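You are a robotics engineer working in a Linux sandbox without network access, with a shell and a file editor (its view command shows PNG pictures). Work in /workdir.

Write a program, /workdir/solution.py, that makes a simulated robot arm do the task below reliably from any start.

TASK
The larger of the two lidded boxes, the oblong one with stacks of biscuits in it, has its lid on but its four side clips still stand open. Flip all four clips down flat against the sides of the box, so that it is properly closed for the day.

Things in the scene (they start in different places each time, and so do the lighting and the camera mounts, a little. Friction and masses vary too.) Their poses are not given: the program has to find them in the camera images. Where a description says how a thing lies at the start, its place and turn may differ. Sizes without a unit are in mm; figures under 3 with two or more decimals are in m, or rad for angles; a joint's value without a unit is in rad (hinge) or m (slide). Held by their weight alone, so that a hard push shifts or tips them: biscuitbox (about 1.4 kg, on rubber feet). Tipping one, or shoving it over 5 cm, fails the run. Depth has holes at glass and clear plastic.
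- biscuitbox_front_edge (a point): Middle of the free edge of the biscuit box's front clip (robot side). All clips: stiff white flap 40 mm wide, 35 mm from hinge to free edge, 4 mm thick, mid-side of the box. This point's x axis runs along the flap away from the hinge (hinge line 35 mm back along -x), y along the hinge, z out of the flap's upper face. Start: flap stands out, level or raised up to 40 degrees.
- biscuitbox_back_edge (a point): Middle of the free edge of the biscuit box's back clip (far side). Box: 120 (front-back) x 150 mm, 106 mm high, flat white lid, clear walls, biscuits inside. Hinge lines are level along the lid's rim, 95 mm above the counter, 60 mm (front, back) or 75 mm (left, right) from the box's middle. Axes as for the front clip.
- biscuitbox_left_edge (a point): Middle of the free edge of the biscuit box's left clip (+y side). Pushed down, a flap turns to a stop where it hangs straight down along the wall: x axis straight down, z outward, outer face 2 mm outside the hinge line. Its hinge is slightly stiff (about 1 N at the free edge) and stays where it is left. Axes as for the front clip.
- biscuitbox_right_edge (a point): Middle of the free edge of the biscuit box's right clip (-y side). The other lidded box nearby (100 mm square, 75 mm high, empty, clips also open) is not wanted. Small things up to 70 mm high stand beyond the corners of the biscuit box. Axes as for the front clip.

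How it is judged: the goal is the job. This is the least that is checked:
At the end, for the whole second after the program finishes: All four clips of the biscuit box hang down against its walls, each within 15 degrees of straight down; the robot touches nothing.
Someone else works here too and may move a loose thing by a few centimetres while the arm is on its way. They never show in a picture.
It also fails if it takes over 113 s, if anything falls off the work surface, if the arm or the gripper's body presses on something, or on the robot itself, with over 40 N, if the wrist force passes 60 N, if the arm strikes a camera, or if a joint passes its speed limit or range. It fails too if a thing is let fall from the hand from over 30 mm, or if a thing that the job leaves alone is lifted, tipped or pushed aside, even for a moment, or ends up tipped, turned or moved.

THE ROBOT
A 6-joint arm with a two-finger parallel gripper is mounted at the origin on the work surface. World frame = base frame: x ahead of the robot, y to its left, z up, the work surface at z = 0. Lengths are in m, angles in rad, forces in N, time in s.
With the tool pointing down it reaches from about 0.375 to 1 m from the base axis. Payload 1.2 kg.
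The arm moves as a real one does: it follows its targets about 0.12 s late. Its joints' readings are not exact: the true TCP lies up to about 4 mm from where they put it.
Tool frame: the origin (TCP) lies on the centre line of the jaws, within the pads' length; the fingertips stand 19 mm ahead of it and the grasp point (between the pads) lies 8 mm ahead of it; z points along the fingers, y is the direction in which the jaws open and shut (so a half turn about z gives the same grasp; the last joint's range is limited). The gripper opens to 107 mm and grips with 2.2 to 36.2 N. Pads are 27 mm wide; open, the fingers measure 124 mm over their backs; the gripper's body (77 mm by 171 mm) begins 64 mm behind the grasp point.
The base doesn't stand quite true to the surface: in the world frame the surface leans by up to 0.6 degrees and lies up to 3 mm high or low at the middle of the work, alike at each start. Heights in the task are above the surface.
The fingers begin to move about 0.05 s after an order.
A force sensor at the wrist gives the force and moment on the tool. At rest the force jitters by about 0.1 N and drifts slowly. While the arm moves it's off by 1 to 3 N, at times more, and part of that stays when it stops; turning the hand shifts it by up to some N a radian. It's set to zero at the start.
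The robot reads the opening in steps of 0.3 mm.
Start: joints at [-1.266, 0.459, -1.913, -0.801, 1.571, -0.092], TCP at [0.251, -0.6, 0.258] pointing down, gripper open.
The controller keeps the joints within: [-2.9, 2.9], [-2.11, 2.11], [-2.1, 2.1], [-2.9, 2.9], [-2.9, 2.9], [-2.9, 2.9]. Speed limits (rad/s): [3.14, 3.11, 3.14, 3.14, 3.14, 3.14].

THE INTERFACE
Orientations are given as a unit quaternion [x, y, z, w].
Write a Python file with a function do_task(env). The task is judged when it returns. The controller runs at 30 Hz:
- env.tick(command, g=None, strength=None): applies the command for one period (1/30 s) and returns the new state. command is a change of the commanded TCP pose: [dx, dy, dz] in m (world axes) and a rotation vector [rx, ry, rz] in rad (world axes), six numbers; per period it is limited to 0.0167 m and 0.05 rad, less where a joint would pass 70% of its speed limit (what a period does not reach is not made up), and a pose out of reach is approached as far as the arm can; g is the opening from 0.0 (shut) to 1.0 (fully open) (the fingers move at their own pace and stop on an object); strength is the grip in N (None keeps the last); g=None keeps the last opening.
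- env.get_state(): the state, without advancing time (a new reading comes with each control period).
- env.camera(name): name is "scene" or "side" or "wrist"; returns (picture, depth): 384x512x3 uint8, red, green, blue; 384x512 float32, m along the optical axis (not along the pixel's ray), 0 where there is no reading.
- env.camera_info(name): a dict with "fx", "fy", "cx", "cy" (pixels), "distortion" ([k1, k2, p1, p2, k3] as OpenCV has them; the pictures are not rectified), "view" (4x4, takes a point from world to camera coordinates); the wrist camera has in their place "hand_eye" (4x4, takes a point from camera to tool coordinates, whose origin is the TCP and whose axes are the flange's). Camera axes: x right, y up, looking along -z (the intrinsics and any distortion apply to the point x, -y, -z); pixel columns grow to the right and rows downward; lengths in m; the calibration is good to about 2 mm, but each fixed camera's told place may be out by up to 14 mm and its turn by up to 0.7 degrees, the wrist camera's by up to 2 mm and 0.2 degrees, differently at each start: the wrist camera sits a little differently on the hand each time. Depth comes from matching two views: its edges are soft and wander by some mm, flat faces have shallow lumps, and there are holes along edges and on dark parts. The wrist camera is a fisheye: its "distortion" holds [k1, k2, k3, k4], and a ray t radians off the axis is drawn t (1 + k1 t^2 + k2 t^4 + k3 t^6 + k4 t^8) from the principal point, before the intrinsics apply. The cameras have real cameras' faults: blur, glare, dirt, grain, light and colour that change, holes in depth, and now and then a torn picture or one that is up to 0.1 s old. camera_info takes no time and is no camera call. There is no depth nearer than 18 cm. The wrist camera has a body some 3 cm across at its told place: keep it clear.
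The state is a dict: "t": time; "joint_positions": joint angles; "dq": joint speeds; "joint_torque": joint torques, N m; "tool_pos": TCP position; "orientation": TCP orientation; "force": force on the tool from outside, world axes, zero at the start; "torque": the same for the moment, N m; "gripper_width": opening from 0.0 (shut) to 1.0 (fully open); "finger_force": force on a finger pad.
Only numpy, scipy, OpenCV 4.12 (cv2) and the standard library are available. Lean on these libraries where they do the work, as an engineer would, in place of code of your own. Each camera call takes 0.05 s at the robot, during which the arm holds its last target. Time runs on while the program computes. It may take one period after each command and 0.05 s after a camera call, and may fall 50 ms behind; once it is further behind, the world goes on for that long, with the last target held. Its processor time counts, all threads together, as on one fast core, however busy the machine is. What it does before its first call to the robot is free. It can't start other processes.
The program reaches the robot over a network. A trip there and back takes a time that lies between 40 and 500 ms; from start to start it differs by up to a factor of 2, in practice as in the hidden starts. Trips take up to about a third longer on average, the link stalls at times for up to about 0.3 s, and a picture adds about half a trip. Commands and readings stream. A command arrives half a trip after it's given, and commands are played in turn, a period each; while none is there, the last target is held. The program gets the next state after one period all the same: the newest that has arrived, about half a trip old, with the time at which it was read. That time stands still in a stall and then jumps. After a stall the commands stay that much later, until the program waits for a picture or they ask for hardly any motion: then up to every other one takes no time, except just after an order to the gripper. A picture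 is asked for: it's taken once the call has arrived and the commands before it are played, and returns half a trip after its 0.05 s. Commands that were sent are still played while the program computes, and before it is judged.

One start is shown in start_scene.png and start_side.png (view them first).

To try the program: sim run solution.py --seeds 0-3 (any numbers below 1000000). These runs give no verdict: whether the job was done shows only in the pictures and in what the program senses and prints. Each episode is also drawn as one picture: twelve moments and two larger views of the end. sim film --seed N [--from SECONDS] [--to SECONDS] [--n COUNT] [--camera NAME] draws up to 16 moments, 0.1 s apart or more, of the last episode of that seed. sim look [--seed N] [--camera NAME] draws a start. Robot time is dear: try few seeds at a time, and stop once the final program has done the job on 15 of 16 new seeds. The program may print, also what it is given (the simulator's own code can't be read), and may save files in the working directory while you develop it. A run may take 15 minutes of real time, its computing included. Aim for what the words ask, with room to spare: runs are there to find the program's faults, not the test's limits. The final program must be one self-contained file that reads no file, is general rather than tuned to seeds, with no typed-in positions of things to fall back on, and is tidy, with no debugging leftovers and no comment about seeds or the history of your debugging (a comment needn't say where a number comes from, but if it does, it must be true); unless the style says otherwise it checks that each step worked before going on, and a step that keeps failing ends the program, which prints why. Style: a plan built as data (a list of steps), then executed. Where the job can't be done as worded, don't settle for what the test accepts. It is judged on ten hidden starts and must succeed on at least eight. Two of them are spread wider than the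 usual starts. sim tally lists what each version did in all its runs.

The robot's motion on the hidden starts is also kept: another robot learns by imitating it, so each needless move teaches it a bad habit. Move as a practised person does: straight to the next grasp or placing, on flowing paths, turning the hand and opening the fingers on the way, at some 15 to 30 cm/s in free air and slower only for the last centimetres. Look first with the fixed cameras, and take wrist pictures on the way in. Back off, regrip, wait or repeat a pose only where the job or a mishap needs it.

View /workdir/start_scene.png

View /workdir/start_side.png

```bash
cd /workdir; ls -la; sim --help; nproc; python3 -c "import cv2,scipy,numpy;print(cv2.__version__,scipy.__version__,numpy.__version__)"; python3 -c "import matplotlib"
```

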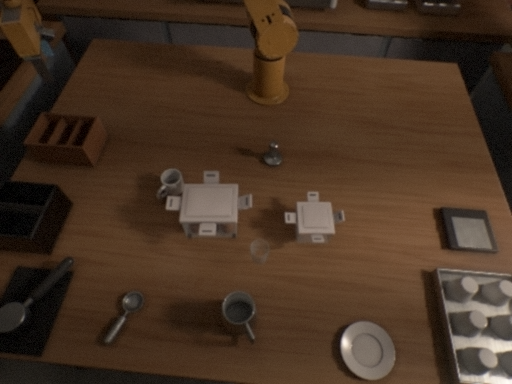

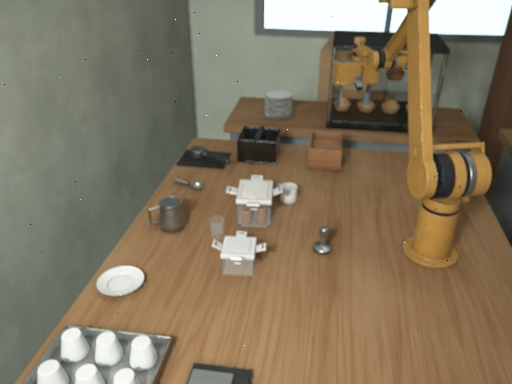

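```text
total 492
drwxr-xr-x  3 agent agent   4096 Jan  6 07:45 .
drwxr-xr-x 23 root  root    4096 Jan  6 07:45 ..
drwxr-xr-x  2 agent agent   4096 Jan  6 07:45 pics
-rw-r--r--  1 agent agent 269419 Jan  1  1970 start_scene.png
-rw-r--r--  1 agent agent 219087 Jan  1  1970 start_side.png
usage: sim [-h] {run,look,film,tally} ...

positional arguments:
  {run,look,film,tally}

options:
  -h, --help            show this help message and exit
4
4.12.0 1.16.1 2.3.5
Traceback (most recent call last):
  File "<string>", line 1, in <module>
    import matplotlib
ModuleNotFoundError: No module named 'matplotlib'
```

```bash
cd /workdir; sim run --help; sim look --help; sim film --help; ls pics; sim tally
```

```bash
cd /workdir; python3 -c "
import cv2
a=cv2.imread('start_scene.png')[140:280,140:360];b=cv2.imread('start_side.png')[150:290,140:360]
import numpy as np
cv2.imwrite('z.png',cv2.resize(np.vstack([a,b]),None,fx=4,fy=4,interpolation=cv2.INTER_CUBIC))"
```

View /workdir/z.png

```text
usage: sim run [-h] [--seeds SEEDS] [--film] program

positional arguments:
  program

options:
  -h, --help     show this help message and exit
  --seeds SEEDS
  --film
usage: sim look [-h] [--seed SEED] [--camera CAMERA]

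options:
  -h, --help       show this help message and exit
  --seed SEED
  --camera CAMERA
usage: sim film [-h] [--seed SEED] [--from START] [--to STOP] [--n N]
                [--camera CAMERA]

options:
  -h, --help       show this help message and exit
  --seed SEED
  --from START
  --to STOP
  --n N
  --camera CAMERA
no runs yet
```

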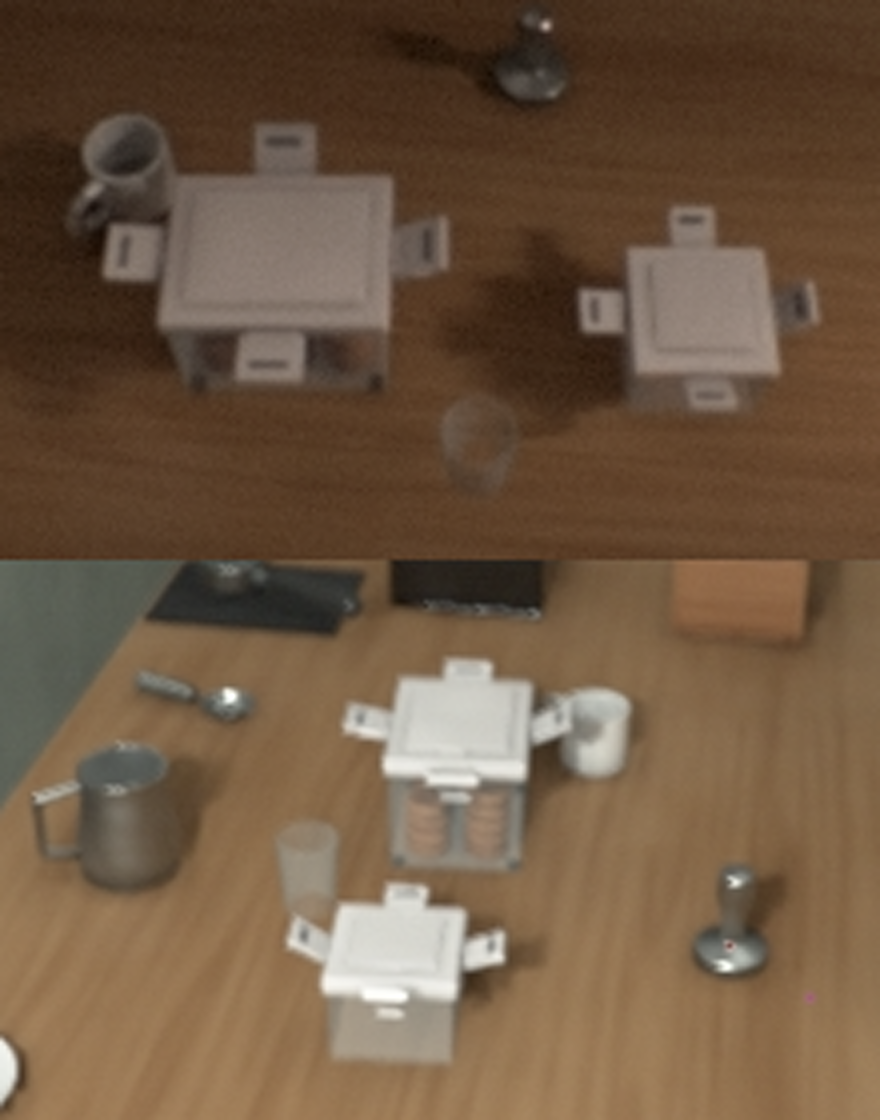

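```bash
cd /workdir; for s in 1 2 3 4 5 6; do sim look --seed $s --camera scene; done; sim look --seed 1 --camera wrist; ls pics
```

```text
picture: /workdir/pics/look_1.png
picture: /workdir/pics/look_2.png
picture: /workdir/pics/look_3.png
picture: /workdir/pics/look_4.png
picture: /workdir/pics/look_5.png
picture: /workdir/pics/look_6.png
picture: /workdir/pics/look_7.png
look_1.png
look_2.png
look_3.png
look_4.png
look_5.png
look_6.png
look_7.png
```

```bash
cd /workdir; python3 -c "
import cv2,numpy as np
I=[cv2.imread(f'pics/look_{i}.png') for i in range(1,8)]
print([i.shape for i in I])
cv2.imwrite('z.png',np.vstack([np.hstack(I[:3]),np.hstack(I[3:6])]))"
```

View /workdir/z.png

View /workdir/pics/look_7.png

```text
[(384, 512, 3), (384, 512, 3), (384, 512, 3), (384, 512, 3), (384, 512, 3), (384, 512, 3), (384, 512, 3)]
```

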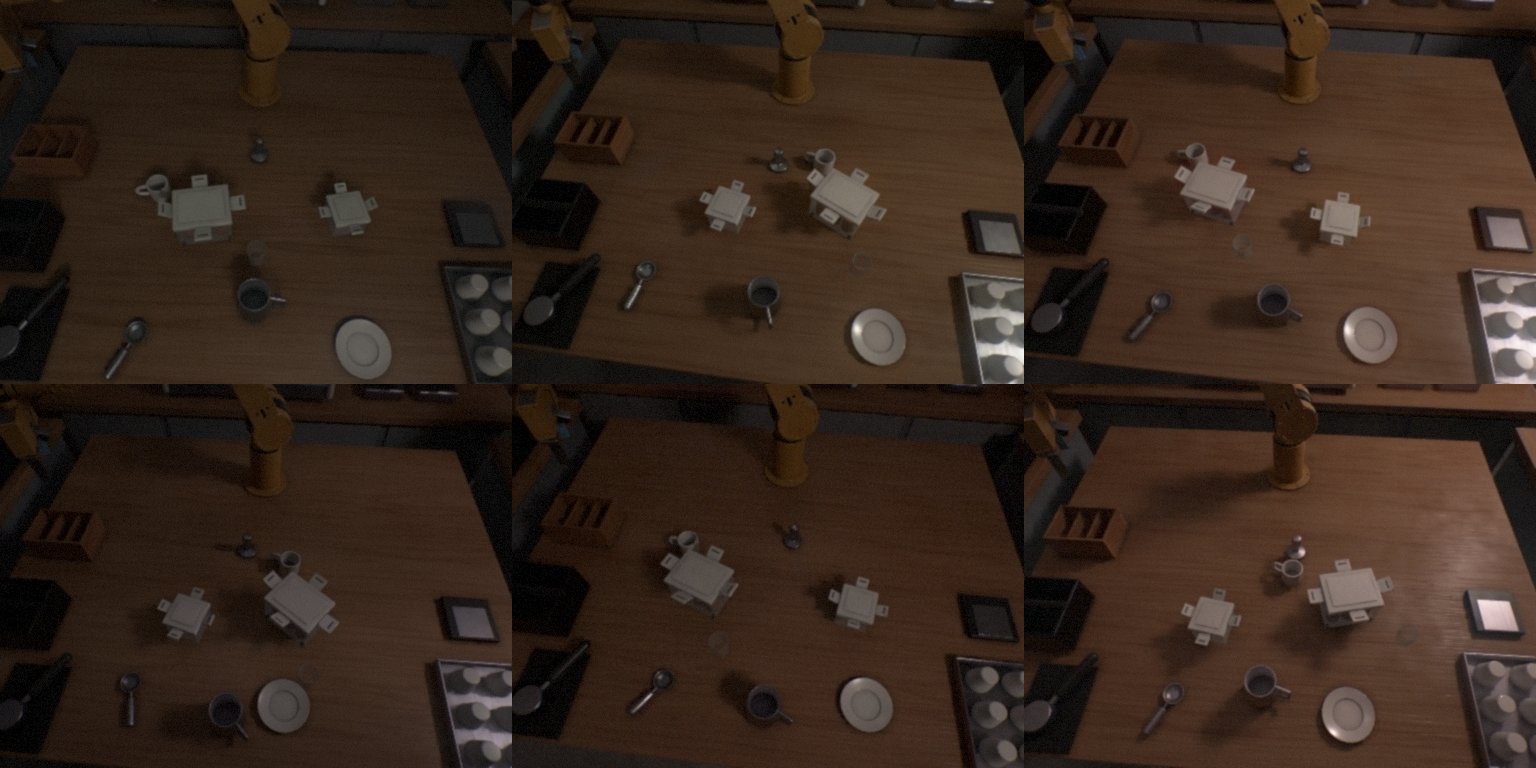

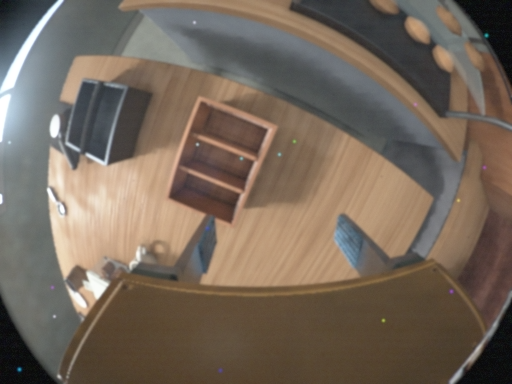

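```bash
cd /workdir; mkdir -p data; cat > probe0.py <<'E'
import pickle, time, numpy as np
def do_task(env):
    d={'s0':env.get_state()}
    for n in ['scene','side','wrist']:
        d[n]=env.camera(n); d[n+'_info']=env.camera_info(n)
        print(n, env.get_state()['t'])
    print(d['s0']); print(d['scene_info'],d['side_info'],d['wrist_info'])
    pickle.dump(d,open('data/p0_%d.pkl'%(time.time()*1000),'wb'))
E
sim run probe0.py --seeds 1-4; ls data
```

```text
seed 1: ran (3.71 s)
  peaks (forces smoothed over 0.04 s; joint_speed as a share of its limit): {'wrist_N': 0.02, 'joint_speed': 0.0}
  printed:
    scene 0.5417
    side 1.2917
    wrist 2.1667
    {'t': 0.0, 'joint_positions': array([-1.26639782,  0.45852146, -1.9129308 , -0.80004266,  1.57080687,
           -0.09239766]), 'dq': array([-0.00107034,  0.00056982, -0.00272869, -0.00331556,  0.0040546 ,
            0.00321896]), 'joint_torque': array([-6.36007696e-02, -2.31857527e+01,  9.03079628e+00, -1.98243463e+00,
            2.23953649e-02,  3.02754009e-02]), 'tool_pos': array([ 0.25115438, -0.59938085,  0.25739033]), 'orientation': array([ 8.32605936e-01, -5.53865743e-01, -2.35235245e-04, -1.96767655e-04]), 'force': array([0., 0., 0.]), 'torque': array([0.00463707, 0.0030912 , 0.0017473 ]), 'finger_force': 0.0, 'gripper_width': 1.0}
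    {'fx': 343.84000000000003, 'fy': 343.68000000000006, 'cx': 256.3, 'cy': 191.82, 'distortion': array([-0.028 ,  0.0185,  0.    ,  0.    ,  0.    ]), 'view': array([[-0.04184935,  0.99907075,  0.01030853,  0.0138266 ],
           [-0.84224294, -0.04082661,  0.53755001,  0.37177175],
           [ 0.53747136,  0.01381383,  0.84316886, -1.23281828],
           [ 0.        ,  0.        ,  0.        ,  1.        ]])} {'fx': 480.40000000000003, 'fy': 480.40000000000003, 'cx': 265.58000000000004, 'cy': 195.02, 'distortion': array([0.0734, 0.    , 0.    , 0.    , 0.    ]), 'view': array([[-0.99025022, -0.13762274, -0.02155197,  0.52302357],
           [ 0.04683021, -0.47460728,  0.878951  , -0.15258542],
           [-0.13119236,  0.86937214,  0.47642487, -1.47000946],
           [ 0.        ,  0.        ,  0.        ,  1.        ]])} {'fx': 204.34285714285716, 'fy': 205.0285714285714, 'cx': 255.5, 'cy': 191.5, 'distortion': array([-0.0314, -0.0143,  0.    ,  0.    ]), 'hand_eye': array([[ 1.09509863e-03,  9.58634102e-01,  2.84639175e-01,
             8.02976985e-02],
           [ 9.99999312e-01, -1.16920403e-03,  9.04337240e-05,
            -1.87872796e-02],
           [ 4.19494122e-04,  2.84638880e-01, -9.58634723e-01,
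            -1.38561014e-01],
           [ 0.00000000e+00,  0.00000000e+00,  0.00000000e+00,
             1.00000000e+00]])}
seed 2: ran (2.85 s)
  peaks (forces smoothed over 0.04 s; joint_speed as a share of its limit): {'wrist_N': 0.02, 'joint_speed': 0.0}
  printed:
    scene 0.35
    side 0.8583
    wrist 1.3917
    {'t': 0.0, 'joint_positions': array([-1.26639189,  0.45852161, -1.91292797, -0.80003869,  1.57080208,
           -0.09239413]), 'dq': array([-0.00155752, -0.00186934,  0.00309175, -0.0017434 ,  0.00216161,
           -0.00306247]), 'joint_torque': array([-7.05566239e-02, -2.32145035e+01,  9.01337853e+00, -1.98792866e+00,
           -1.06876249e-02, -2.35930785e-02]), 'tool_pos': array([ 0.25115718, -0.59938016,  0.25739081]), 'orientation': array([ 8.32606599e-01, -5.53864747e-01, -2.37242039e-04, -1.95309684e-04]), 'force': array([0., 0., 0.]), 'torque': array([-7.11843203e-05,  6.73665291e-04,  5.08006585e-04]), 'finger_force': 0.0, 'gripper_width': 1.0}
    {'fx': 343.84000000000003, 'fy': 343.68000000000006, 'cx': 256.3, 'cy': 191.82, 'distortion': array([-0.028 ,  0.0185,  0.    ,  0.    ,  0.    ]), 'view': array([[-0.12313612,  0.99238009, -0.00438785,  0.07561289],
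           [-0.84104363, -0.10200905,  0.53126243,  0.37623403],
           [ 0.52676665,  0.06910796,  0.84719595, -1.25471002],
           [ 0.        ,  0.        ,  0.        ,  1.        ]])} {'fx': 480.40000000000003, 'fy': 480.40000000000003, 'cx': 265.58000000000004, 'cy': 195.02, 'distortion': array([0.0734, 0.    , 0.    , 0.    , 0.    ]), 'view': array([[-0.98572015, -0.16826504, -0.00653125,  0.54799781],
           [ 0.0760231 , -0.47929234,  0.87435653, -0.16831289],
           [-0.15025401,  0.86137433,  0.48524014, -1.48001674],
           [ 0.        ,  0.        ,  0.        ,  1.        ]])} {'fx': 204.34285714285716, 'fy': 205.0285714285714, 'cx': 255.5, 'cy': 191.5, 'distortion': array([-0.0314, -0.0143,  0.    ,  0.    ]), 'hand_eye': array([[ 1.09509863e-03,  9.58634102e-01,  2.84639175e-01,
             8.03003907e-02],
           [ 9.99999312e-01, -1.16920403e-03,  9.04337240e-05,
            -1.87897207e-02],
           [ 4.19494122e-04,  2.84638880e-01, -9.58634723e-01,
            -1.38557293e-01],
           [ 0.00000000e+00,  0.00000000e+00,  0.00000000e+00,
             1.00000000e+00]])}
seed 3: ran (3.13 s)
  peaks (forces smoothed over 0.04 s; joint_speed as a share of its limit): {'wrist_N': 0.02, 'joint_speed': 0.0}
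  printed:
    scene 0.4167
    side 1.05
    wrist 1.6583
    {'t': 0.0, 'joint_positions': array([-1.26639616,  0.45852081, -1.91293236, -0.80003919,  1.57081279,
           -0.09239997]), 'dq': array([-0.0022009 ,  0.00183311,  0.00103495, -0.00096573, -0.00097737,
           -0.00214503]), 'joint_torque': array([-9.78556274e-02, -2.32628078e+01,  9.00603045e+00, -1.95133605e+00,
            4.70379621e-03, -4.77564686e-03]), 'tool_pos': array([ 0.25115607, -0.59937872,  0.25738956]), 'orientation': array([ 8.32607035e-01, -5.53864090e-01, -2.35083521e-04, -2.00451588e-04]), 'force': array([0., 0., 0.]), 'torque': array([-0.00365051,  0.00057177,  0.00278288]), 'finger_force': 0.0, 'gripper_width': 1.0}
    {'fx': 343.84000000000003, 'fy': 343.68000000000006, 'cx': 256.3, 'cy': 191.82, 'distortion': array([-0.028 ,  0.0185,  0.    ,  0.    ,  0.    ]), 'view': array([[-0.09936341,  0.99502747, -0.00687334,  0.06793158],
           [-0.84534179, -0.08076796,  0.52808502,  0.38161326],
           [ 0.52490396,  0.05828265,  0.84916369, -1.25576049],
           [ 0.        ,  0.        ,  0.        ,  1.        ]])} {'fx': 480.40000000000003, 'fy': 480.40000000000003, 'cx': 265.58000000000004, 'cy': 195.02, 'distortion': array([0.0734, 0.    , 0.    , 0.    , 0.    ]), 'view': array([[-0.9878445 , -0.15542171,  0.00270759,  0.50715792],
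           [ 0.07166792, -0.43991921,  0.89517306, -0.19963654],
           [-0.13793821,  0.88448583,  0.44571052, -1.47496236],
           [ 0.        ,  0.        ,  0.        ,  1.        ]])} {'fx': 204.34285714285716, 'fy': 205.0285714285714, 'cx': 255.5, 'cy': 191.5, 'distortion': array([-0.0314, -0.0143,  0.    ,  0.    ]), 'hand_eye': array([[ 1.09509863e-03,  9.58634102e-01,  2.84639175e-01,
             8.02987477e-02],
           [ 9.99999312e-01, -1.16920403e-03,  9.04337240e-05,
            -1.87881071e-02],
           [ 4.19494122e-04,  2.84638880e-01, -9.58634723e-01,
            -1.38561956e-01],
           [ 0.00000000e+00,  0.00000000e+00,  0.00000000e+00,
             1.00000000e+00]])}
seed 4: ran (3.17 s)
  peaks (forces smoothed over 0.04 s; joint_speed as a share of its limit): {'wrist_N': 0.02, 'joint_speed': 0.0}
  printed:
    scene 0.425
    side 1.0333
    wrist 1.6833
    {'t': 0.0, 'joint_positions': array([-1.26639678,  0.45852164, -1.91292921, -0.80003566,  1.57080779,
           -0.09240027]), 'dq': array([-0.00074931,  0.00080626, -0.00050381, -0.0048968 , -0.00200874,
            0.00073947]), 'joint_torque': array([-7.62448391e-02, -2.32398105e+01,  9.00588436e+00, -1.97499416e+00,
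           -3.98570544e-02, -1.79467737e-02]), 'tool_pos': array([ 0.25115498, -0.59937992,  0.2573898 ]), 'orientation': array([ 8.32606947e-01, -5.53864221e-01, -2.37123286e-04, -1.98882819e-04]), 'force': array([0., 0., 0.]), 'torque': array([ 0.00064757, -0.00121117,  0.00566771]), 'finger_force': 0.0, 'gripper_width': 1.0}
    {'fx': 343.84000000000003, 'fy': 343.68000000000006, 'cx': 256.3, 'cy': 191.82, 'distortion': array([-0.028 ,  0.0185,  0.    ,  0.    ,  0.    ]), 'view': array([[-0.08733749,  0.9961687 , -0.00448223,  0.03110746],
           [-0.82722004, -0.07001673,  0.55749858,  0.33308104],
           [ 0.5550488 ,  0.05239832,  0.83016579, -1.27364289],
           [ 0.        ,  0.        ,  0.        ,  1.        ]])} {'fx': 480.40000000000003, 'fy': 480.40000000000003, 'cx': 265.58000000000004, 'cy': 195.02, 'distortion': array([0.0734, 0.    , 0.    , 0.    , 0.    ]), 'view': array([[-0.99138266, -0.13093343,  0.00410601,  0.50423755],
           [ 0.06750343, -0.4837483 ,  0.87260006, -0.17082528],
           [-0.11226624,  0.86535774,  0.48841813, -1.46095803],
           [ 0.        ,  0.        ,  0.        ,  1.        ]])} {'fx': 204.34285714285716, 'fy': 205.0285714285714, 'cx': 255.5, 'cy': 191.5, 'distortion': array([-0.0314, -0.0143,  0.    ,  0.    ]), 'hand_eye': array([[ 1.09509863e-03,  9.58634102e-01,  2.84639175e-01,
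             8.02966646e-02],
           [ 9.99999312e-01, -1.16920403e-03,  9.04337240e-05,
            -1.87864169e-02],
           [ 4.19494122e-04,  2.84638880e-01, -9.58634723e-01,
            -1.38561060e-01],
           [ 0.00000000e+00,  0.00000000e+00,  0.00000000e+00,
             1.00000000e+00]])}
4 run
p0_1799221631723.pkl
p0_1799221631795.pkl
p0_1799221631865.pkl
p0_1799221632236.pkl
```

```bash
cd /workdir; cat > viz0.py <<'E'
import pickle,glob,cv2,numpy as np
def cloud(depth,info):
    h,w=depth.shape
    K=np.array([[info['fx'],0,info['cx']],[0,info['fy'],info['cy']],[0,0,1]])
    uv=np.stack(np.meshgrid(np.arange(w),np.arange(h)),-1).reshape(-1,1,2).astype(float)
    n=cv2.undistortPoints(uv,K,info['distortion']).reshape(h,w,2)
    P=np.dstack([n[...,0]*depth,-n[...,1]*depth,-depth])
    T=np.linalg.inv(info['view'])
    return P@T[:3,:3].T+T[:3,3]
rows=[]
for f in sorted(glob.glob('data/p0*')):
    d=pickle.load(open(f,'rb'));r=[]
    for n in ['scene','side']:
        P=cloud(d[n][1],d[n+'_info'])
        print(n,np.linalg.inv(d[n+'_info']['view'])[:3,3])
        c=cv2.applyColorMap(np.clip((P[...,2]+.02)/.16*255,0,255).astype(np.uint8),cv2.COLORMAP_TURBO);c[d[n][1]==0]=0
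        sl=np.s_[120:300,130:400]
        r+=[d[n][0][...,::-1][sl],c[sl]]
    rows.append(np.hstack(r))
cv2.imwrite('z.png',cv2.resize(np.vstack(rows),None,fx=1.7,fy=1.7,interpolation=cv2.INTER_NEAREST))
E
python3 viz0.py
```

View /workdir/z.png

```text
scene [0.98667931 0.05005301 0.86343803]
side [0.3305897  1.28638622 0.86890812]
scene [0.9884972  0.03641738 0.86528888]
side [0.31184703 1.29558271 0.83474232]
scene [0.98518212 0.05906971 0.87178198]
side [0.34740738 1.24763645 0.86055013]
scene [0.97630528 0.01839437 0.83948554]
side [0.33221581 1.27754705 0.84573635]
```

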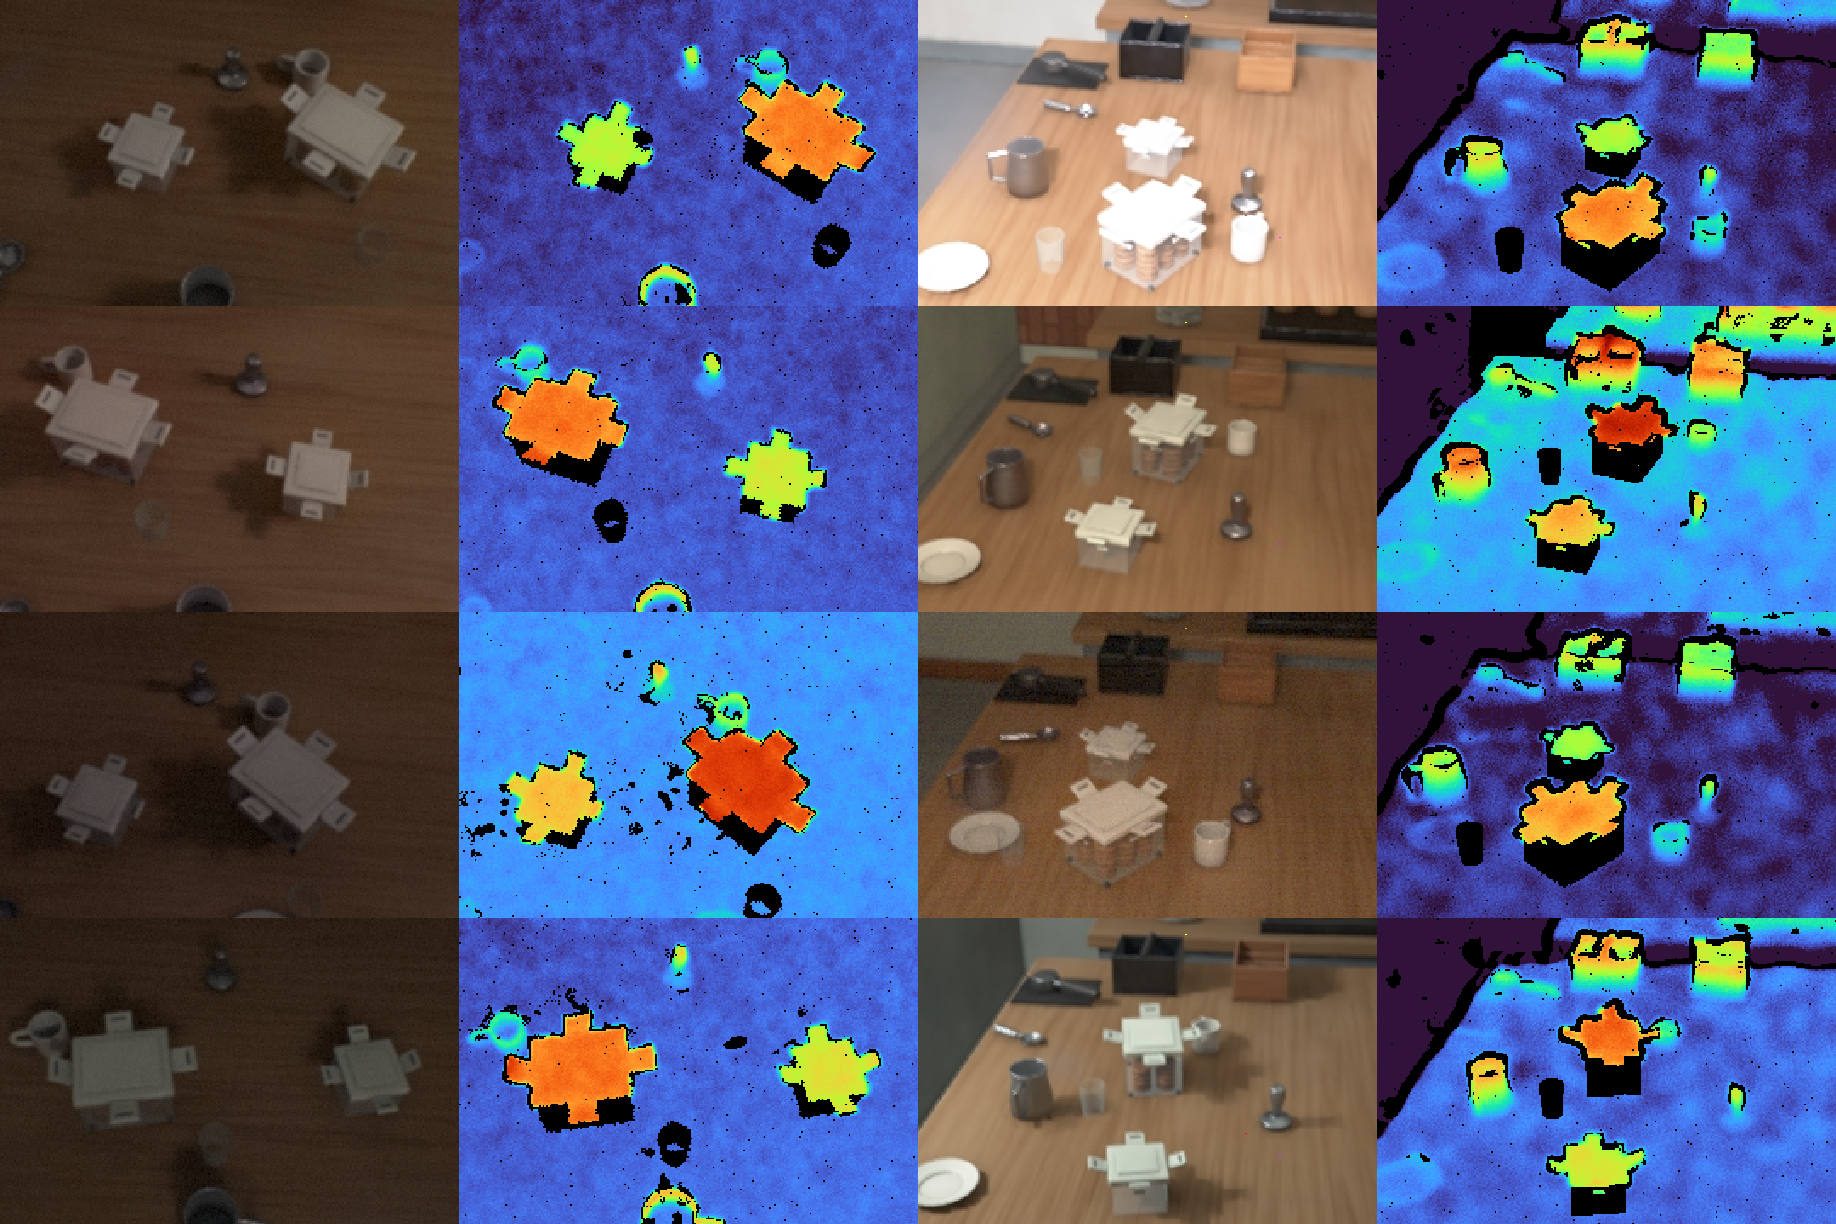

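```bash
cd /workdir; cat > common.py <<'E'
import pickle,time,cv2,numpy as np
from scipy.spatial.transform import Rotation as R
def cloud(depth,info):
    h,w=depth.shape
    K=np.array([[info['fx'],0,info['cx']],[0,info['fy'],info['cy']],[0,0,1]])
    uv=np.stack(np.meshgrid(np.arange(w),np.arange(h)),-1).reshape(-1,1,2).astype(float)
    n=cv2.undistortPoints(uv,K,info['distortion']).reshape(h,w,2)
    P=np.dstack([n[...,0]*depth,-n[...,1]*depth,-depth])
    T=np.linalg.inv(info['view'])
    return (P@T[:3,:3].T+T[:3,3])[depth>0]
def coarse(depth,info):
    P=cloud(depth,info)
    P=P[(P[:,0]>.2)&(P[:,0]<.9)&(abs(P[:,1])<.45)]
    A=np.c_[P[:,:2],np.ones(len(P))]; c=np.array([0,0,np.median(P[:,2])])
    for tol in (.02,.01,.006):
        m=abs(P[:,2]-A@c)<tol; c=np.linalg.lstsq(A[m],P[m,2],rcond=None)[0]
    h=P[:,2]-A@c
    Q=P[abs(h-.106)<.014]
    g=np.zeros((450,350),np.uint8); g[((Q[:,1]+.45)/.002).astype(int),((Q[:,0]-.2)/.002).astype(int)]=1
    g=cv2.morphologyEx(g,cv2.MORPH_CLOSE,np.ones((5,5)))
    g=cv2.morphologyEx(g,cv2.MORPH_OPEN,cv2.getStructuringElement(cv2.MORPH_ELLIPSE,(35,35)))
    cs=cv2.findContours(g,cv2.RETR_EXTERNAL,cv2.CHAIN_APPROX_NONE)[0]
    (u,v),(a,b),an=cv2.minAreaRect(max(cs,key=cv2.contourArea))
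    if a>b: an+=90
    an=(an+90)%180-90
    return np.array([u*.002+.201,v*.002-.449]),np.radians(an),(a*2,b*2),c
def down(yaw): return R.from_euler('z',yaw)*R.from_euler('x',np.pi)
class Arm:
    def __init__(s,env):
        s.env=env; st=env.get_state(); s.p=st['tool_pos'].copy(); s.r=R.from_quat(st['orientation']); s.log=[]
    def go(s,p,r=None,v=.2,g=None,strength=None,w=.7):
        r=s.r if r is None else r; p=np.array(p,float); d=p-s.p; rv=(r*s.r.inv()).as_rotvec()
        n=int(max(np.linalg.norm(d)/v,np.linalg.norm(rv)/w,.2)*30*1.3)+1
        u=np.linspace(0,1,n+1); u=u*u*(3-2*u)
        for k in np.diff(u):
            s.p=s.p+d*k
            s.log.append((s.p.copy(),s.env.tick(np.r_[d*k,rv*k],g,strength)))
        s.r=r
    def wait(s,n,g=None,strength=None):
        for _ in range(n): s.log.append((s.p.copy(),s.env.tick(np.zeros(6),g,strength)))
    def pic(s,n):
        im=s.env.camera(n); return dict(name=n,rgb=im[0],depth=im[1],info=s.env.camera_info(n),state=s.env.get_state(),cmd=s.p.copy())
E
python3 -c "
from common import *
import glob
for f in sorted(glob.glob('data/p0*')):
    d=pickle.load(open(f,'rb'))
    for n in ['scene','side']: print(coarse(d[n][1],d[n+'_info']))
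"
cat common.py > probe1.py; cat >> probe1.py <<'E'
def do_task(env):
    a=Arm(env); pics=[a.pic('scene')]
    c,yaw,_,_=coarse(pics[0]['depth'],pics[0]['info']); print(c,yaw)
    a.go([c[0]-.02,c[1]-.1,.24],down(yaw),g=0); a.wait(8); pics.append(a.pic('wrist'))
    a.go([c[0],c[1],.2]); a.wait(8); pics.append(a.pic('wrist'))
    a.go([c[0],c[1]-.1,.15]); a.wait(8); pics.append(a.pic('wrist'))
    a.go([.72,.03,.5],down(0)*R.from_euler('y',.5)); a.wait(8); pics.append(a.pic('scene'))
    a.wait(25,g=.4); pics.append(a.pic('scene'));pics.append(a.pic('wrist'))
    a.go([.72,.03,.5],a.r*R.from_euler('z',1.5),g=0); a.wait(8); pics.append(a.pic('scene'))
    pickle.dump((pics,a.log),open('data/p1.pkl','wb'))
E
sim run probe1.py --seeds 2
```

```text
(array([0.49600003, 0.18700006]), np.float64(-0.7853981633974483), (148.49241638183594, 128.69342041015625), array([ 0.00572012,  0.01231693, -0.01090878]))
(array([0.51650006, 0.19550006]), np.float64(-0.7853981633974483), (161.2203369140625, 114.55130004882812), array([ 0.01431585,  0.00552082, -0.01620568]))
(array([ 0.50900003, -0.19799998]), np.float64(-0.4636475573511981), (153.84146118164062, 127.90308380126953), array([ 0.00840678, -0.00288025, -0.00873096]))
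seed 2: ran (19.46 s, 0.05 s of it while the program computed)
  peaks (forces smoothed over 0.04 s; joint_speed as a share of its limit): {'wrist_N': 0.83, 'joint_speed': 0.25}
  printed:
    [0.49600003 0.18700006] -0.7853981633974483
seed 2 drawn, picture: /workdir/pics/film_5_2.png
1 run
Traceback (most recent call last):
  File "<string>", line 6, in <module>
    for n in ['scene','side']: print(coarse(d[n][1],d[n+'_info']))
                                     ~~~~~~^^^^^^^^^^^^^^^^^^^^^^
  File "/workdir/common.py", line 23, in coarse
    (u,v),(a,b),an=cv2.minAreaRect(max(cs,key=cv2.contourArea))
                                   ~~~^^^^^^^^^^^^^^^^^^^^^^^^
ValueError: max() iterable argument is empty
```

```bash
cd /workdir; python3 -c "
from common import *
pics,log=pickle.load(open('data/p1.pkl','rb'))
I=[p['rgb'][...,::-1] for p in pics[1:]]
D=[cv2.applyColorMap(np.clip((p['depth']-.15)/.3*255,0,255).astype(np.uint8),cv2.COLORMAP_TURBO)*(p['depth']>0)[...,None].astype(np.uint8) for p in pics[1:4]]
B=lambda i:cv2.convertScaleAbs(i,alpha=2)
cv2.imwrite('z.png',np.vstack([np.hstack(I[:3]),np.hstack(D),np.hstack([B(I[3]),B(I[4]),B(I[6])])]))
for p in pics: print(p['cmd'],p['state']['tool_pos'],p['state']['t'],p['state']['joint_positions'],p['state']['force'],p['state']['gripper_width'])
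"
```

View /workdir/z.png

View /workdir/pics/film_5_2.png

```text
[ 0.25115718 -0.59938016  0.25739081] [ 0.25115625 -0.59939097  0.25740999] 0.35 [-1.26639956  0.45850482 -1.91290925 -0.80004194  1.57080629 -0.09240415] [ 0.01788236 -0.10717195 -0.02306745] 1.0
[0.47600003 0.08700006 0.24      ] [0.55291469 0.00310507 0.30335537] 5.9 [-0.11846073  0.25004753 -2.04803016 -0.64608866  1.61341149  0.66522086] [-0.11789326 -0.03133519  0.06365555] 0.0029411764705882353
[0.49600003 0.18700006 0.2       ] [0.57291226 0.10317613 0.263342  ] 7.475 [ 0.05575153  0.35488217 -2.03592826 -0.7473639   1.62682258  0.83903687] [-0.19203271  0.01737375  0.04805823] 0.0029411764705882353
[0.49600003 0.08700006 0.15      ] [0.57419103 0.00332322 0.21368023] 8.975 [-0.11378682  0.42936546 -2.10187421 -0.87832774  1.61375034  0.66937192] [ 0.23894382 -0.08066736 -0.01004807] 0.0029411764705882353
[0.72 0.03 0.5 ] [ 0.79806055 -0.05370274  0.56381019] 12.5167 [-0.15307516  0.40029314 -1.31804611 -0.55476657  1.61433304 -0.14011413] [ 0.04012611 -0.00477648 -0.05713037] 0.0029411764705882353
[0.72 0.03 0.5 ] [ 0.79815504 -0.05376501  0.56378234] 13.8833 [-0.15314025  0.40049278 -1.31782268 -0.55475814  1.61435693 -0.14011497] [-0.06314141  0.02550578 -0.00466668] 0.4
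[0.72 0.03 0.5 ] [ 0.79815535 -0.05376765  0.56377974] 14.375 [-0.15314452  0.40049507 -1.31782392 -0.55475782  1.6143612  -0.14011787] [-0.09987036 -0.05807303  0.05410848] 0.4
[0.72 0.03 0.5 ] [ 0.79818193 -0.05377114  0.56376662] 17.9917 [-0.18518437  0.39143205 -1.36642152 -0.64130458  1.74347096  1.3318283 ] [-0.25251418 -0.15826753  0.09482233] 0.0029411764705882353
```

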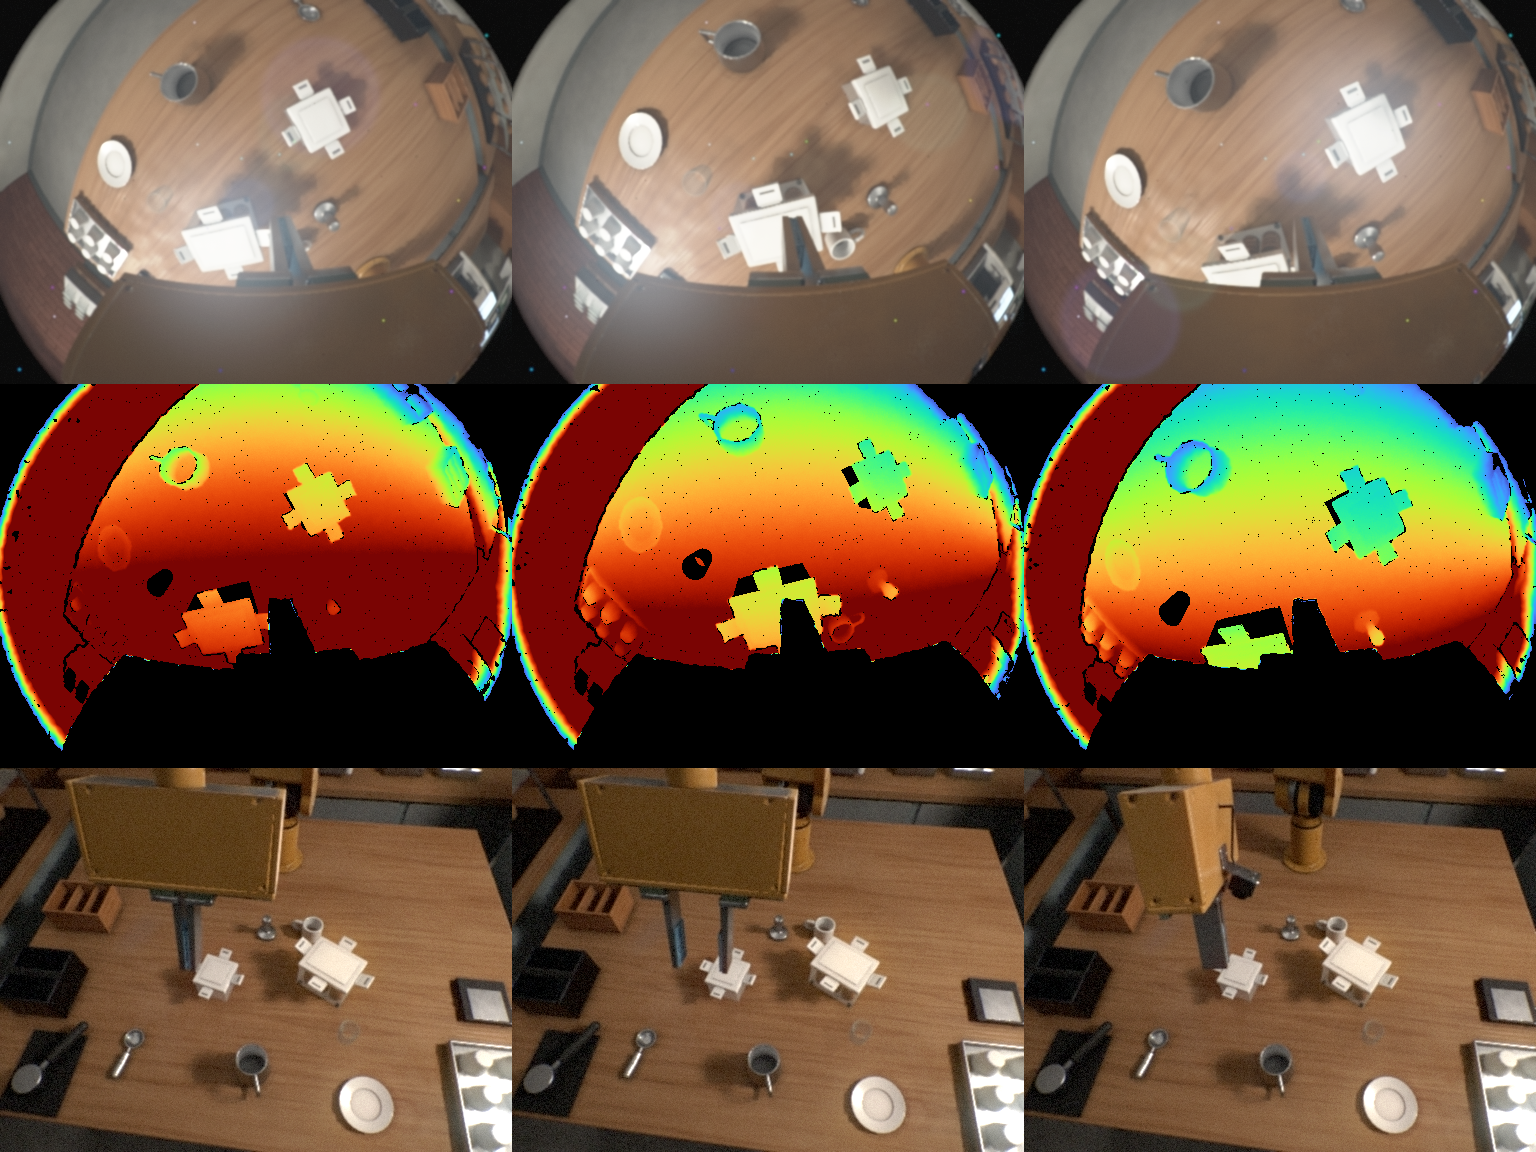

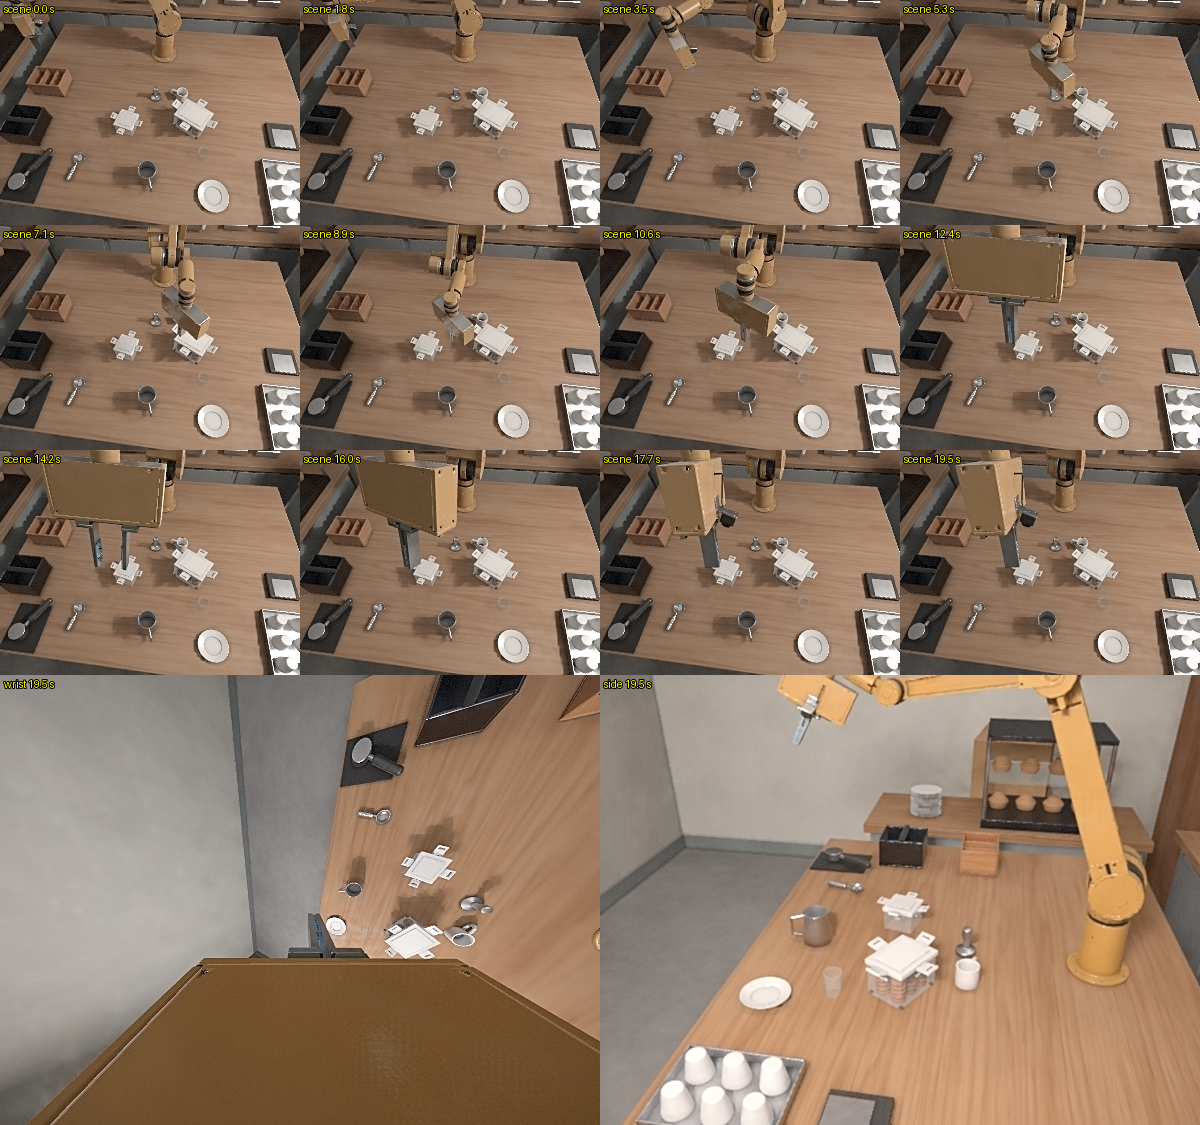

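```bash
cd /workdir; cat > kin.py <<'E'
from common import *
from scipy.optimize import least_squares
np.set_printoptions(precision=4,suppress=True,linewidth=160)
pics,log=pickle.load(open('data/p1.pkl','rb'))
for c,s in log[::10]: print('%.2f'%s['t'],c,s['tool_pos'],s['joint_positions'],R.from_quat(s['orientation']).as_matrix()[:,2],s['force'])
q=np.array([s['joint_positions'] for c,s in log]);P=np.array([s['tool_pos'] for c,s in log]);Q=R.from_quat([s['orientation'] for c,s in log])
import itertools
ax={'x':[1,0,0],'y':[0,1,0],'z':[0,0,1],'X':[-1,0,0],'Y':[0,-1,0],'Z':[0,0,-1]}
res=[]
for a in itertools.product('z','yY','yY','yYxXzZ','xXyYzZ','xXyYzZ'):
    r=R.identity(len(q[::10]))
    for i in range(6): r=r*R.from_rotvec(q[::10,i:i+1]*np.array(ax[a[i]]))
    e=r.inv()*Q[::10]; res.append(((e*e.mean().inv()).magnitude().max(),a,e.mean().as_matrix().round(3).tolist()))
res.sort(); print(res[:3])
a=res[0][1]
r=R.identity(len(q)); A=[r.as_matrix()]
for i in range(6): r=r*R.from_rotvec(q[:,i:i+1]*np.array(ax[a[i]])); A.append(r.as_matrix())
A=np.concatenate(A,2).reshape(-1,21)
x=np.linalg.lstsq(A,P.ravel(),rcond=1e-5)[0]; print(x.reshape(7,3),abs(A@x-P.ravel()).max())
E
python3 kin.py
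```

```text
0.43 [ 0.2512 -0.5993  0.2574] [ 0.2512 -0.5994  0.2574] [-1.2664  0.4585 -1.9129 -0.8     1.5708 -0.0924] [-0.0002  0.0005 -1.    ] [-0.0285 -0.0235 -0.0321]
0.78 [ 0.255  -0.5875  0.2571] [ 0.2512 -0.5994  0.2574] [-1.2664  0.4585 -1.9129 -0.8     1.5708 -0.0924] [-0.0002  0.0006 -1.    ] [-0.0032 -0.0478  0.042 ]
1.11 [ 0.2646 -0.5582  0.2563] [ 0.2532 -0.5931  0.2574] [-1.2605  0.4513 -1.9268 -0.8074  1.5708 -0.0899] [ 0.  0. -1.] [-0.0461 -0.3221  0.582 ]
1.43 [ 0.279  -0.5144  0.2552] [ 0.2608 -0.5701  0.2568] [-1.2374  0.4266 -1.9748 -0.8306  1.5708 -0.0801] [ 0. -0. -1.] [ 0.2945 -0.5937 -0.9963]
1.77 [ 0.2971 -0.459   0.2538] [ 0.2741 -0.5298  0.2558] [-1.1941  0.3851 -2.0542 -0.8687  1.5708 -0.0595] [ 0.0001 -0.0001 -1.    ] [-0.0028 -0.4963 -0.3172]
2.11 [ 0.3181 -0.3949  0.2522] [ 0.298  -0.4896  0.2609] [-1.1286  0.3433 -2.101  -0.8648  1.5703 -0.0234] [-0.0042  0.0077 -1.    ] [ 0.3783 -0.7086 -0.9921]
2.42 [ 0.341  -0.3251  0.2504] [ 0.3319 -0.453   0.2721] [-1.0451  0.3084 -2.1014 -0.8087  1.5696  0.027 ] [-0.0163  0.0256 -0.9995] [-0.6674  0.9088  0.5646]
2.77 [ 0.3648 -0.2525  0.2486] [ 0.3715 -0.4039  0.2847] [-0.9364  0.2697 -2.1015 -0.7489  1.5702  0.0961] [-0.031   0.0411 -0.9987] [-0.1303  1.1855 -1.4925]
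3.11 [ 0.3885 -0.1801  0.2468] [ 0.4116 -0.3454  0.2957] [-0.8112  0.2357 -2.1015 -0.6972  1.5739  0.1793] [-0.0454  0.0523 -0.9976] [ 0.3515  0.4332 -0.0697]
3.43 [ 0.4112 -0.1107  0.245 ] [ 0.4469 -0.2834  0.3034] [-0.682   0.212  -2.1015 -0.6617  1.5796  0.2679] [-0.0573  0.0579 -0.9967] [-0.3632  0.7999  0.2615]
3.76 [ 0.432  -0.0474  0.2434] [ 0.4772 -0.2186  0.3074] [-0.5502  0.1995 -2.1015 -0.643   1.5868  0.3601] [-0.0659  0.0592 -0.9961] [-0.3397  0.5119  0.3109]
4.11 [0.4498 0.007  0.242 ] [ 0.5022 -0.1506  0.3079] [-0.4152  0.1976 -2.102  -0.6406  1.5951  0.4555] [-0.0708  0.0577 -0.9958] [-0.4276 -0.3576  0.0528]
4.41 [0.4637 0.0495 0.241 ] [ 0.5187 -0.0981  0.3065] [-0.3123  0.2052 -2.0974 -0.6452  1.6014  0.5284] [-0.0728  0.0557 -0.9958] [-1.2423 -0.1845 -0.3688]
4.77 [0.4728 0.0771 0.2403] [ 0.536  -0.0475  0.3048] [-0.2138  0.2242 -2.0785 -0.6477  1.6077  0.5983] [-0.0742  0.0539 -0.9958] [0.8489 0.3451 0.1298]
5.10 [0.476 0.087 0.24 ] [ 0.5468 -0.0159  0.3039] [-0.1538  0.2397 -2.0607 -0.6478  1.6114  0.6405] [-0.0745  0.0526 -0.9958] [ 0.7363 -0.6215 -1.02  ]
5.97 [0.4765 0.0893 0.2391] [0.5529 0.0031 0.3034] [-0.1185  0.25   -2.048  -0.6461  1.6134  0.6652] [-0.0754  0.0519 -0.9958] [-0.1106 -0.1373  0.058 ]
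6.27 [0.4874 0.1438 0.2173] [0.5529 0.0032 0.3034] [-0.1182  0.25   -2.048  -0.6461  1.6134  0.6652] [-0.0754  0.0519 -0.9958] [ 0.0656 -0.3102  0.0865]
6.63 [0.496 0.187 0.2  ] [0.5601 0.037  0.2903] [-0.058   0.2821 -2.0491 -0.6828  1.6183  0.7259] [-0.0745  0.0519 -0.9959] [-0.9295 -1.391  -0.0895]
7.54 [0.496  0.1847 0.1988] [0.5729 0.1032 0.2634] [ 0.0557  0.3549 -2.0359 -0.7474  1.6268  0.839 ] [-0.0755  0.0519 -0.9958] [-0.1633  0.0989 -0.0528]
7.88 [0.496  0.1302 0.1716] [0.573  0.1031 0.2634] [ 0.0556  0.3549 -2.0359 -0.7474  1.6269  0.839 ] [-0.0754  0.0519 -0.9958] [-0.2802  0.0714 -0.0519]
8.21 [0.496 0.087 0.15 ] [0.5732 0.0678 0.2464] [-0.0042  0.3755 -2.0666 -0.797   1.6225  0.7787] [-0.0738  0.052  -0.9959] [-0.8333 -0.043  -0.0977]
9.07 [0.4964 0.0869 0.1506] [0.5742 0.0034 0.2138] [-0.1137  0.4292 -2.1019 -0.8783  1.6137  0.6694] [-0.0764  0.0519 -0.9957] [ 0.2059 -0.119  -0.0536]
9.40 [0.509  0.0837 0.1703] [0.5742 0.0034 0.2138] [-0.1137  0.4291 -2.102  -0.8783  1.6137  0.6694] [-0.0764  0.0519 -0.9957] [ 0.1801  0.0405 -0.0204]
9.73 [0.5357 0.0769 0.2121] [0.5814 0.0014 0.225 ] [-0.1134  0.4181 -2.082  -0.8621  1.6071  0.6446] [-0.0625  0.0437 -0.9971] [ 0.3868 -0.8475 -0.6195]
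10.05 [0.5717 0.0677 0.2683] [ 0.5986 -0.003   0.2521] [-0.1129  0.3947 -2.033  -0.8256  1.5933  0.586 ] [-0.0285  0.0259 -0.9993] [-0.0949  0.222   0.5035]
10.40 [0.6121 0.0575 0.3314] [ 0.6323 -0.0109  0.3047] [-0.113   0.3623 -1.9339 -0.7677  1.5732  0.4713] [ 0.0423 -0.0023 -0.9991] [-0.7358  0.0034 -0.5358]
10.72 [0.652  0.0473 0.3937] [ 0.669  -0.02    0.3624] [-0.1166  0.3436 -1.8177 -0.7148  1.5611  0.3397] [ 0.1219 -0.0241 -0.9922] [0.3679 1.3781 0.2969]
11.02 [0.6865 0.0385 0.4477] [ 0.7055 -0.0294  0.4203] [-0.1235  0.3402 -1.693  -0.6697  1.5599  0.2052] [ 0.2029 -0.0361 -0.9785] [-0.4107  0.3918  0.3555]
11.39 [0.7108 0.0323 0.4857] [ 0.7479 -0.0402  0.4881] [-0.1349  0.3546 -1.5326 -0.6202  1.5748  0.046 ] [ 0.297  -0.0362 -0.9542] [-0.5553 -1.0983 -0.2381]
11.73 [0.72 0.03 0.5 ] [ 0.7784 -0.0479  0.5359] [-0.1449  0.3779 -1.4051 -0.5821  1.5959 -0.0681] [ 0.3612 -0.0274 -0.9321] [0.1134 1.2137 0.3896]
12.57 [0.72 0.03 0.5 ] [ 0.7981 -0.0537  0.5638] [-0.1531  0.4003 -1.318  -0.5548  1.6143 -0.1401] [ 0.3977 -0.0173 -0.9173] [ 0.0747  0.108  -0.0343]
12.93 [0.72 0.03 0.5 ] [ 0.7981 -0.0538  0.5638] [-0.1531  0.4005 -1.3179 -0.5548  1.6144 -0.1401] [ 0.3977 -0.0173 -0.9174] [-0.1173  0.0599  0.0591]
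13.24 [0.72 0.03 0.5 ] [ 0.7981 -0.0538  0.5637] [-0.1531  0.4005 -1.3179 -0.5548  1.6144 -0.1401] [ 0.3976 -0.0173 -0.9174] [-0.1721  0.0254 -0.0406]
14.63 [0.72 0.03 0.5 ] [ 0.7982 -0.0538  0.5638] [-0.1531  0.4005 -1.3178 -0.5548  1.6144 -0.1401] [ 0.3977 -0.0173 -0.9173] [-0.0667 -0.0424  0.0642]
14.93 [0.72 0.03 0.5 ] [ 0.7982 -0.0537  0.5639] [-0.1533  0.4005 -1.3177 -0.5548  1.615  -0.1334] [ 0.3979 -0.0167 -0.9173] [-0.5012  0.2021  0.0543]
15.30 [0.72 0.03 0.5 ] [ 0.7982 -0.0538  0.5638] [-0.1558  0.4008 -1.3161 -0.5505  1.6251 -0.0338] [ 0.3966 -0.0073 -0.9179] [-0.3349  0.3497  0.3181]
15.64 [0.72 0.03 0.5 ] [ 0.7982 -0.0538  0.5638] [-0.1606  0.4008 -1.3151 -0.5471  1.6443  0.15  ] [ 0.3969  0.0101 -0.9178] [ 0.0225 -0.0175  0.4134]
15.97 [0.72 0.03 0.5 ] [ 0.7985 -0.0538  0.5637] [-0.1664  0.4008 -1.3164 -0.549   1.6674  0.3713] [ 0.4005  0.0306 -0.9158] [ 0.6969 -0.243   0.0978]
16.31 [0.72 0.03 0.5 ] [ 0.7988 -0.0539  0.5627] [-0.1728  0.4005 -1.3243 -0.562   1.6929  0.6278] [ 0.4089  0.0523 -0.9111] [0.2915 0.3884 0.9011]
16.64 [0.72 0.03 0.5 ] [ 0.7988 -0.0539  0.5628] [-0.1782  0.3982 -1.3362 -0.5836  1.7149  0.8781] [ 0.4226  0.0698 -0.9036] [-0.0101 -0.3618 -0.2071]
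16.96 [0.72 0.03 0.5 ] [ 0.7988 -0.054   0.5628] [-0.182   0.3959 -1.349  -0.608   1.7304  1.0917] [ 0.437   0.0812 -0.8958] [ 0.3346  0.2359 -0.0207]
17.31 [0.72 0.03 0.5 ] [ 0.7987 -0.0539  0.563 ] [-0.1841  0.394  -1.3589 -0.6274  1.739   1.2385] [ 0.4481  0.0868 -0.8897] [0.0019 0.0198 0.3684]
[(np.float64(7.811111357431004e-16), ('z', 'y', 'Y', 'y', 'z', 'Y'), [[-0.0, -1.0, -0.0], [0.0, 0.0, -1.0], [1.0, -0.0, 0.0]]), (np.float64(0.19002077719872182), ('z', 'y', 'Y', 'y', 'X', 'x'), [[0.02, 0.03, 0.999], [-0.999, 0.039, 0.019], [-0.039, -0.999, 0.031]]), (np.float64(0.19182573747757384), ('z', 'y', 'Y', 'y', 'x', 'x'), [[0.021, 0.029, 0.999], [0.999, 0.039, -0.022], [-0.039, 0.999, -0.028]])]
[[-0.     -0.      0.1318]
 [-0.      0.015   0.1318]
 [ 0.      0.015   0.5184]
 [ 0.      0.015   0.3791]
 [ 0.      0.015   0.0769]
 [ 0.     -0.0994  0.0769]
 [ 0.     -0.0994  0.    ]] 1.3877787807814457e-15
```

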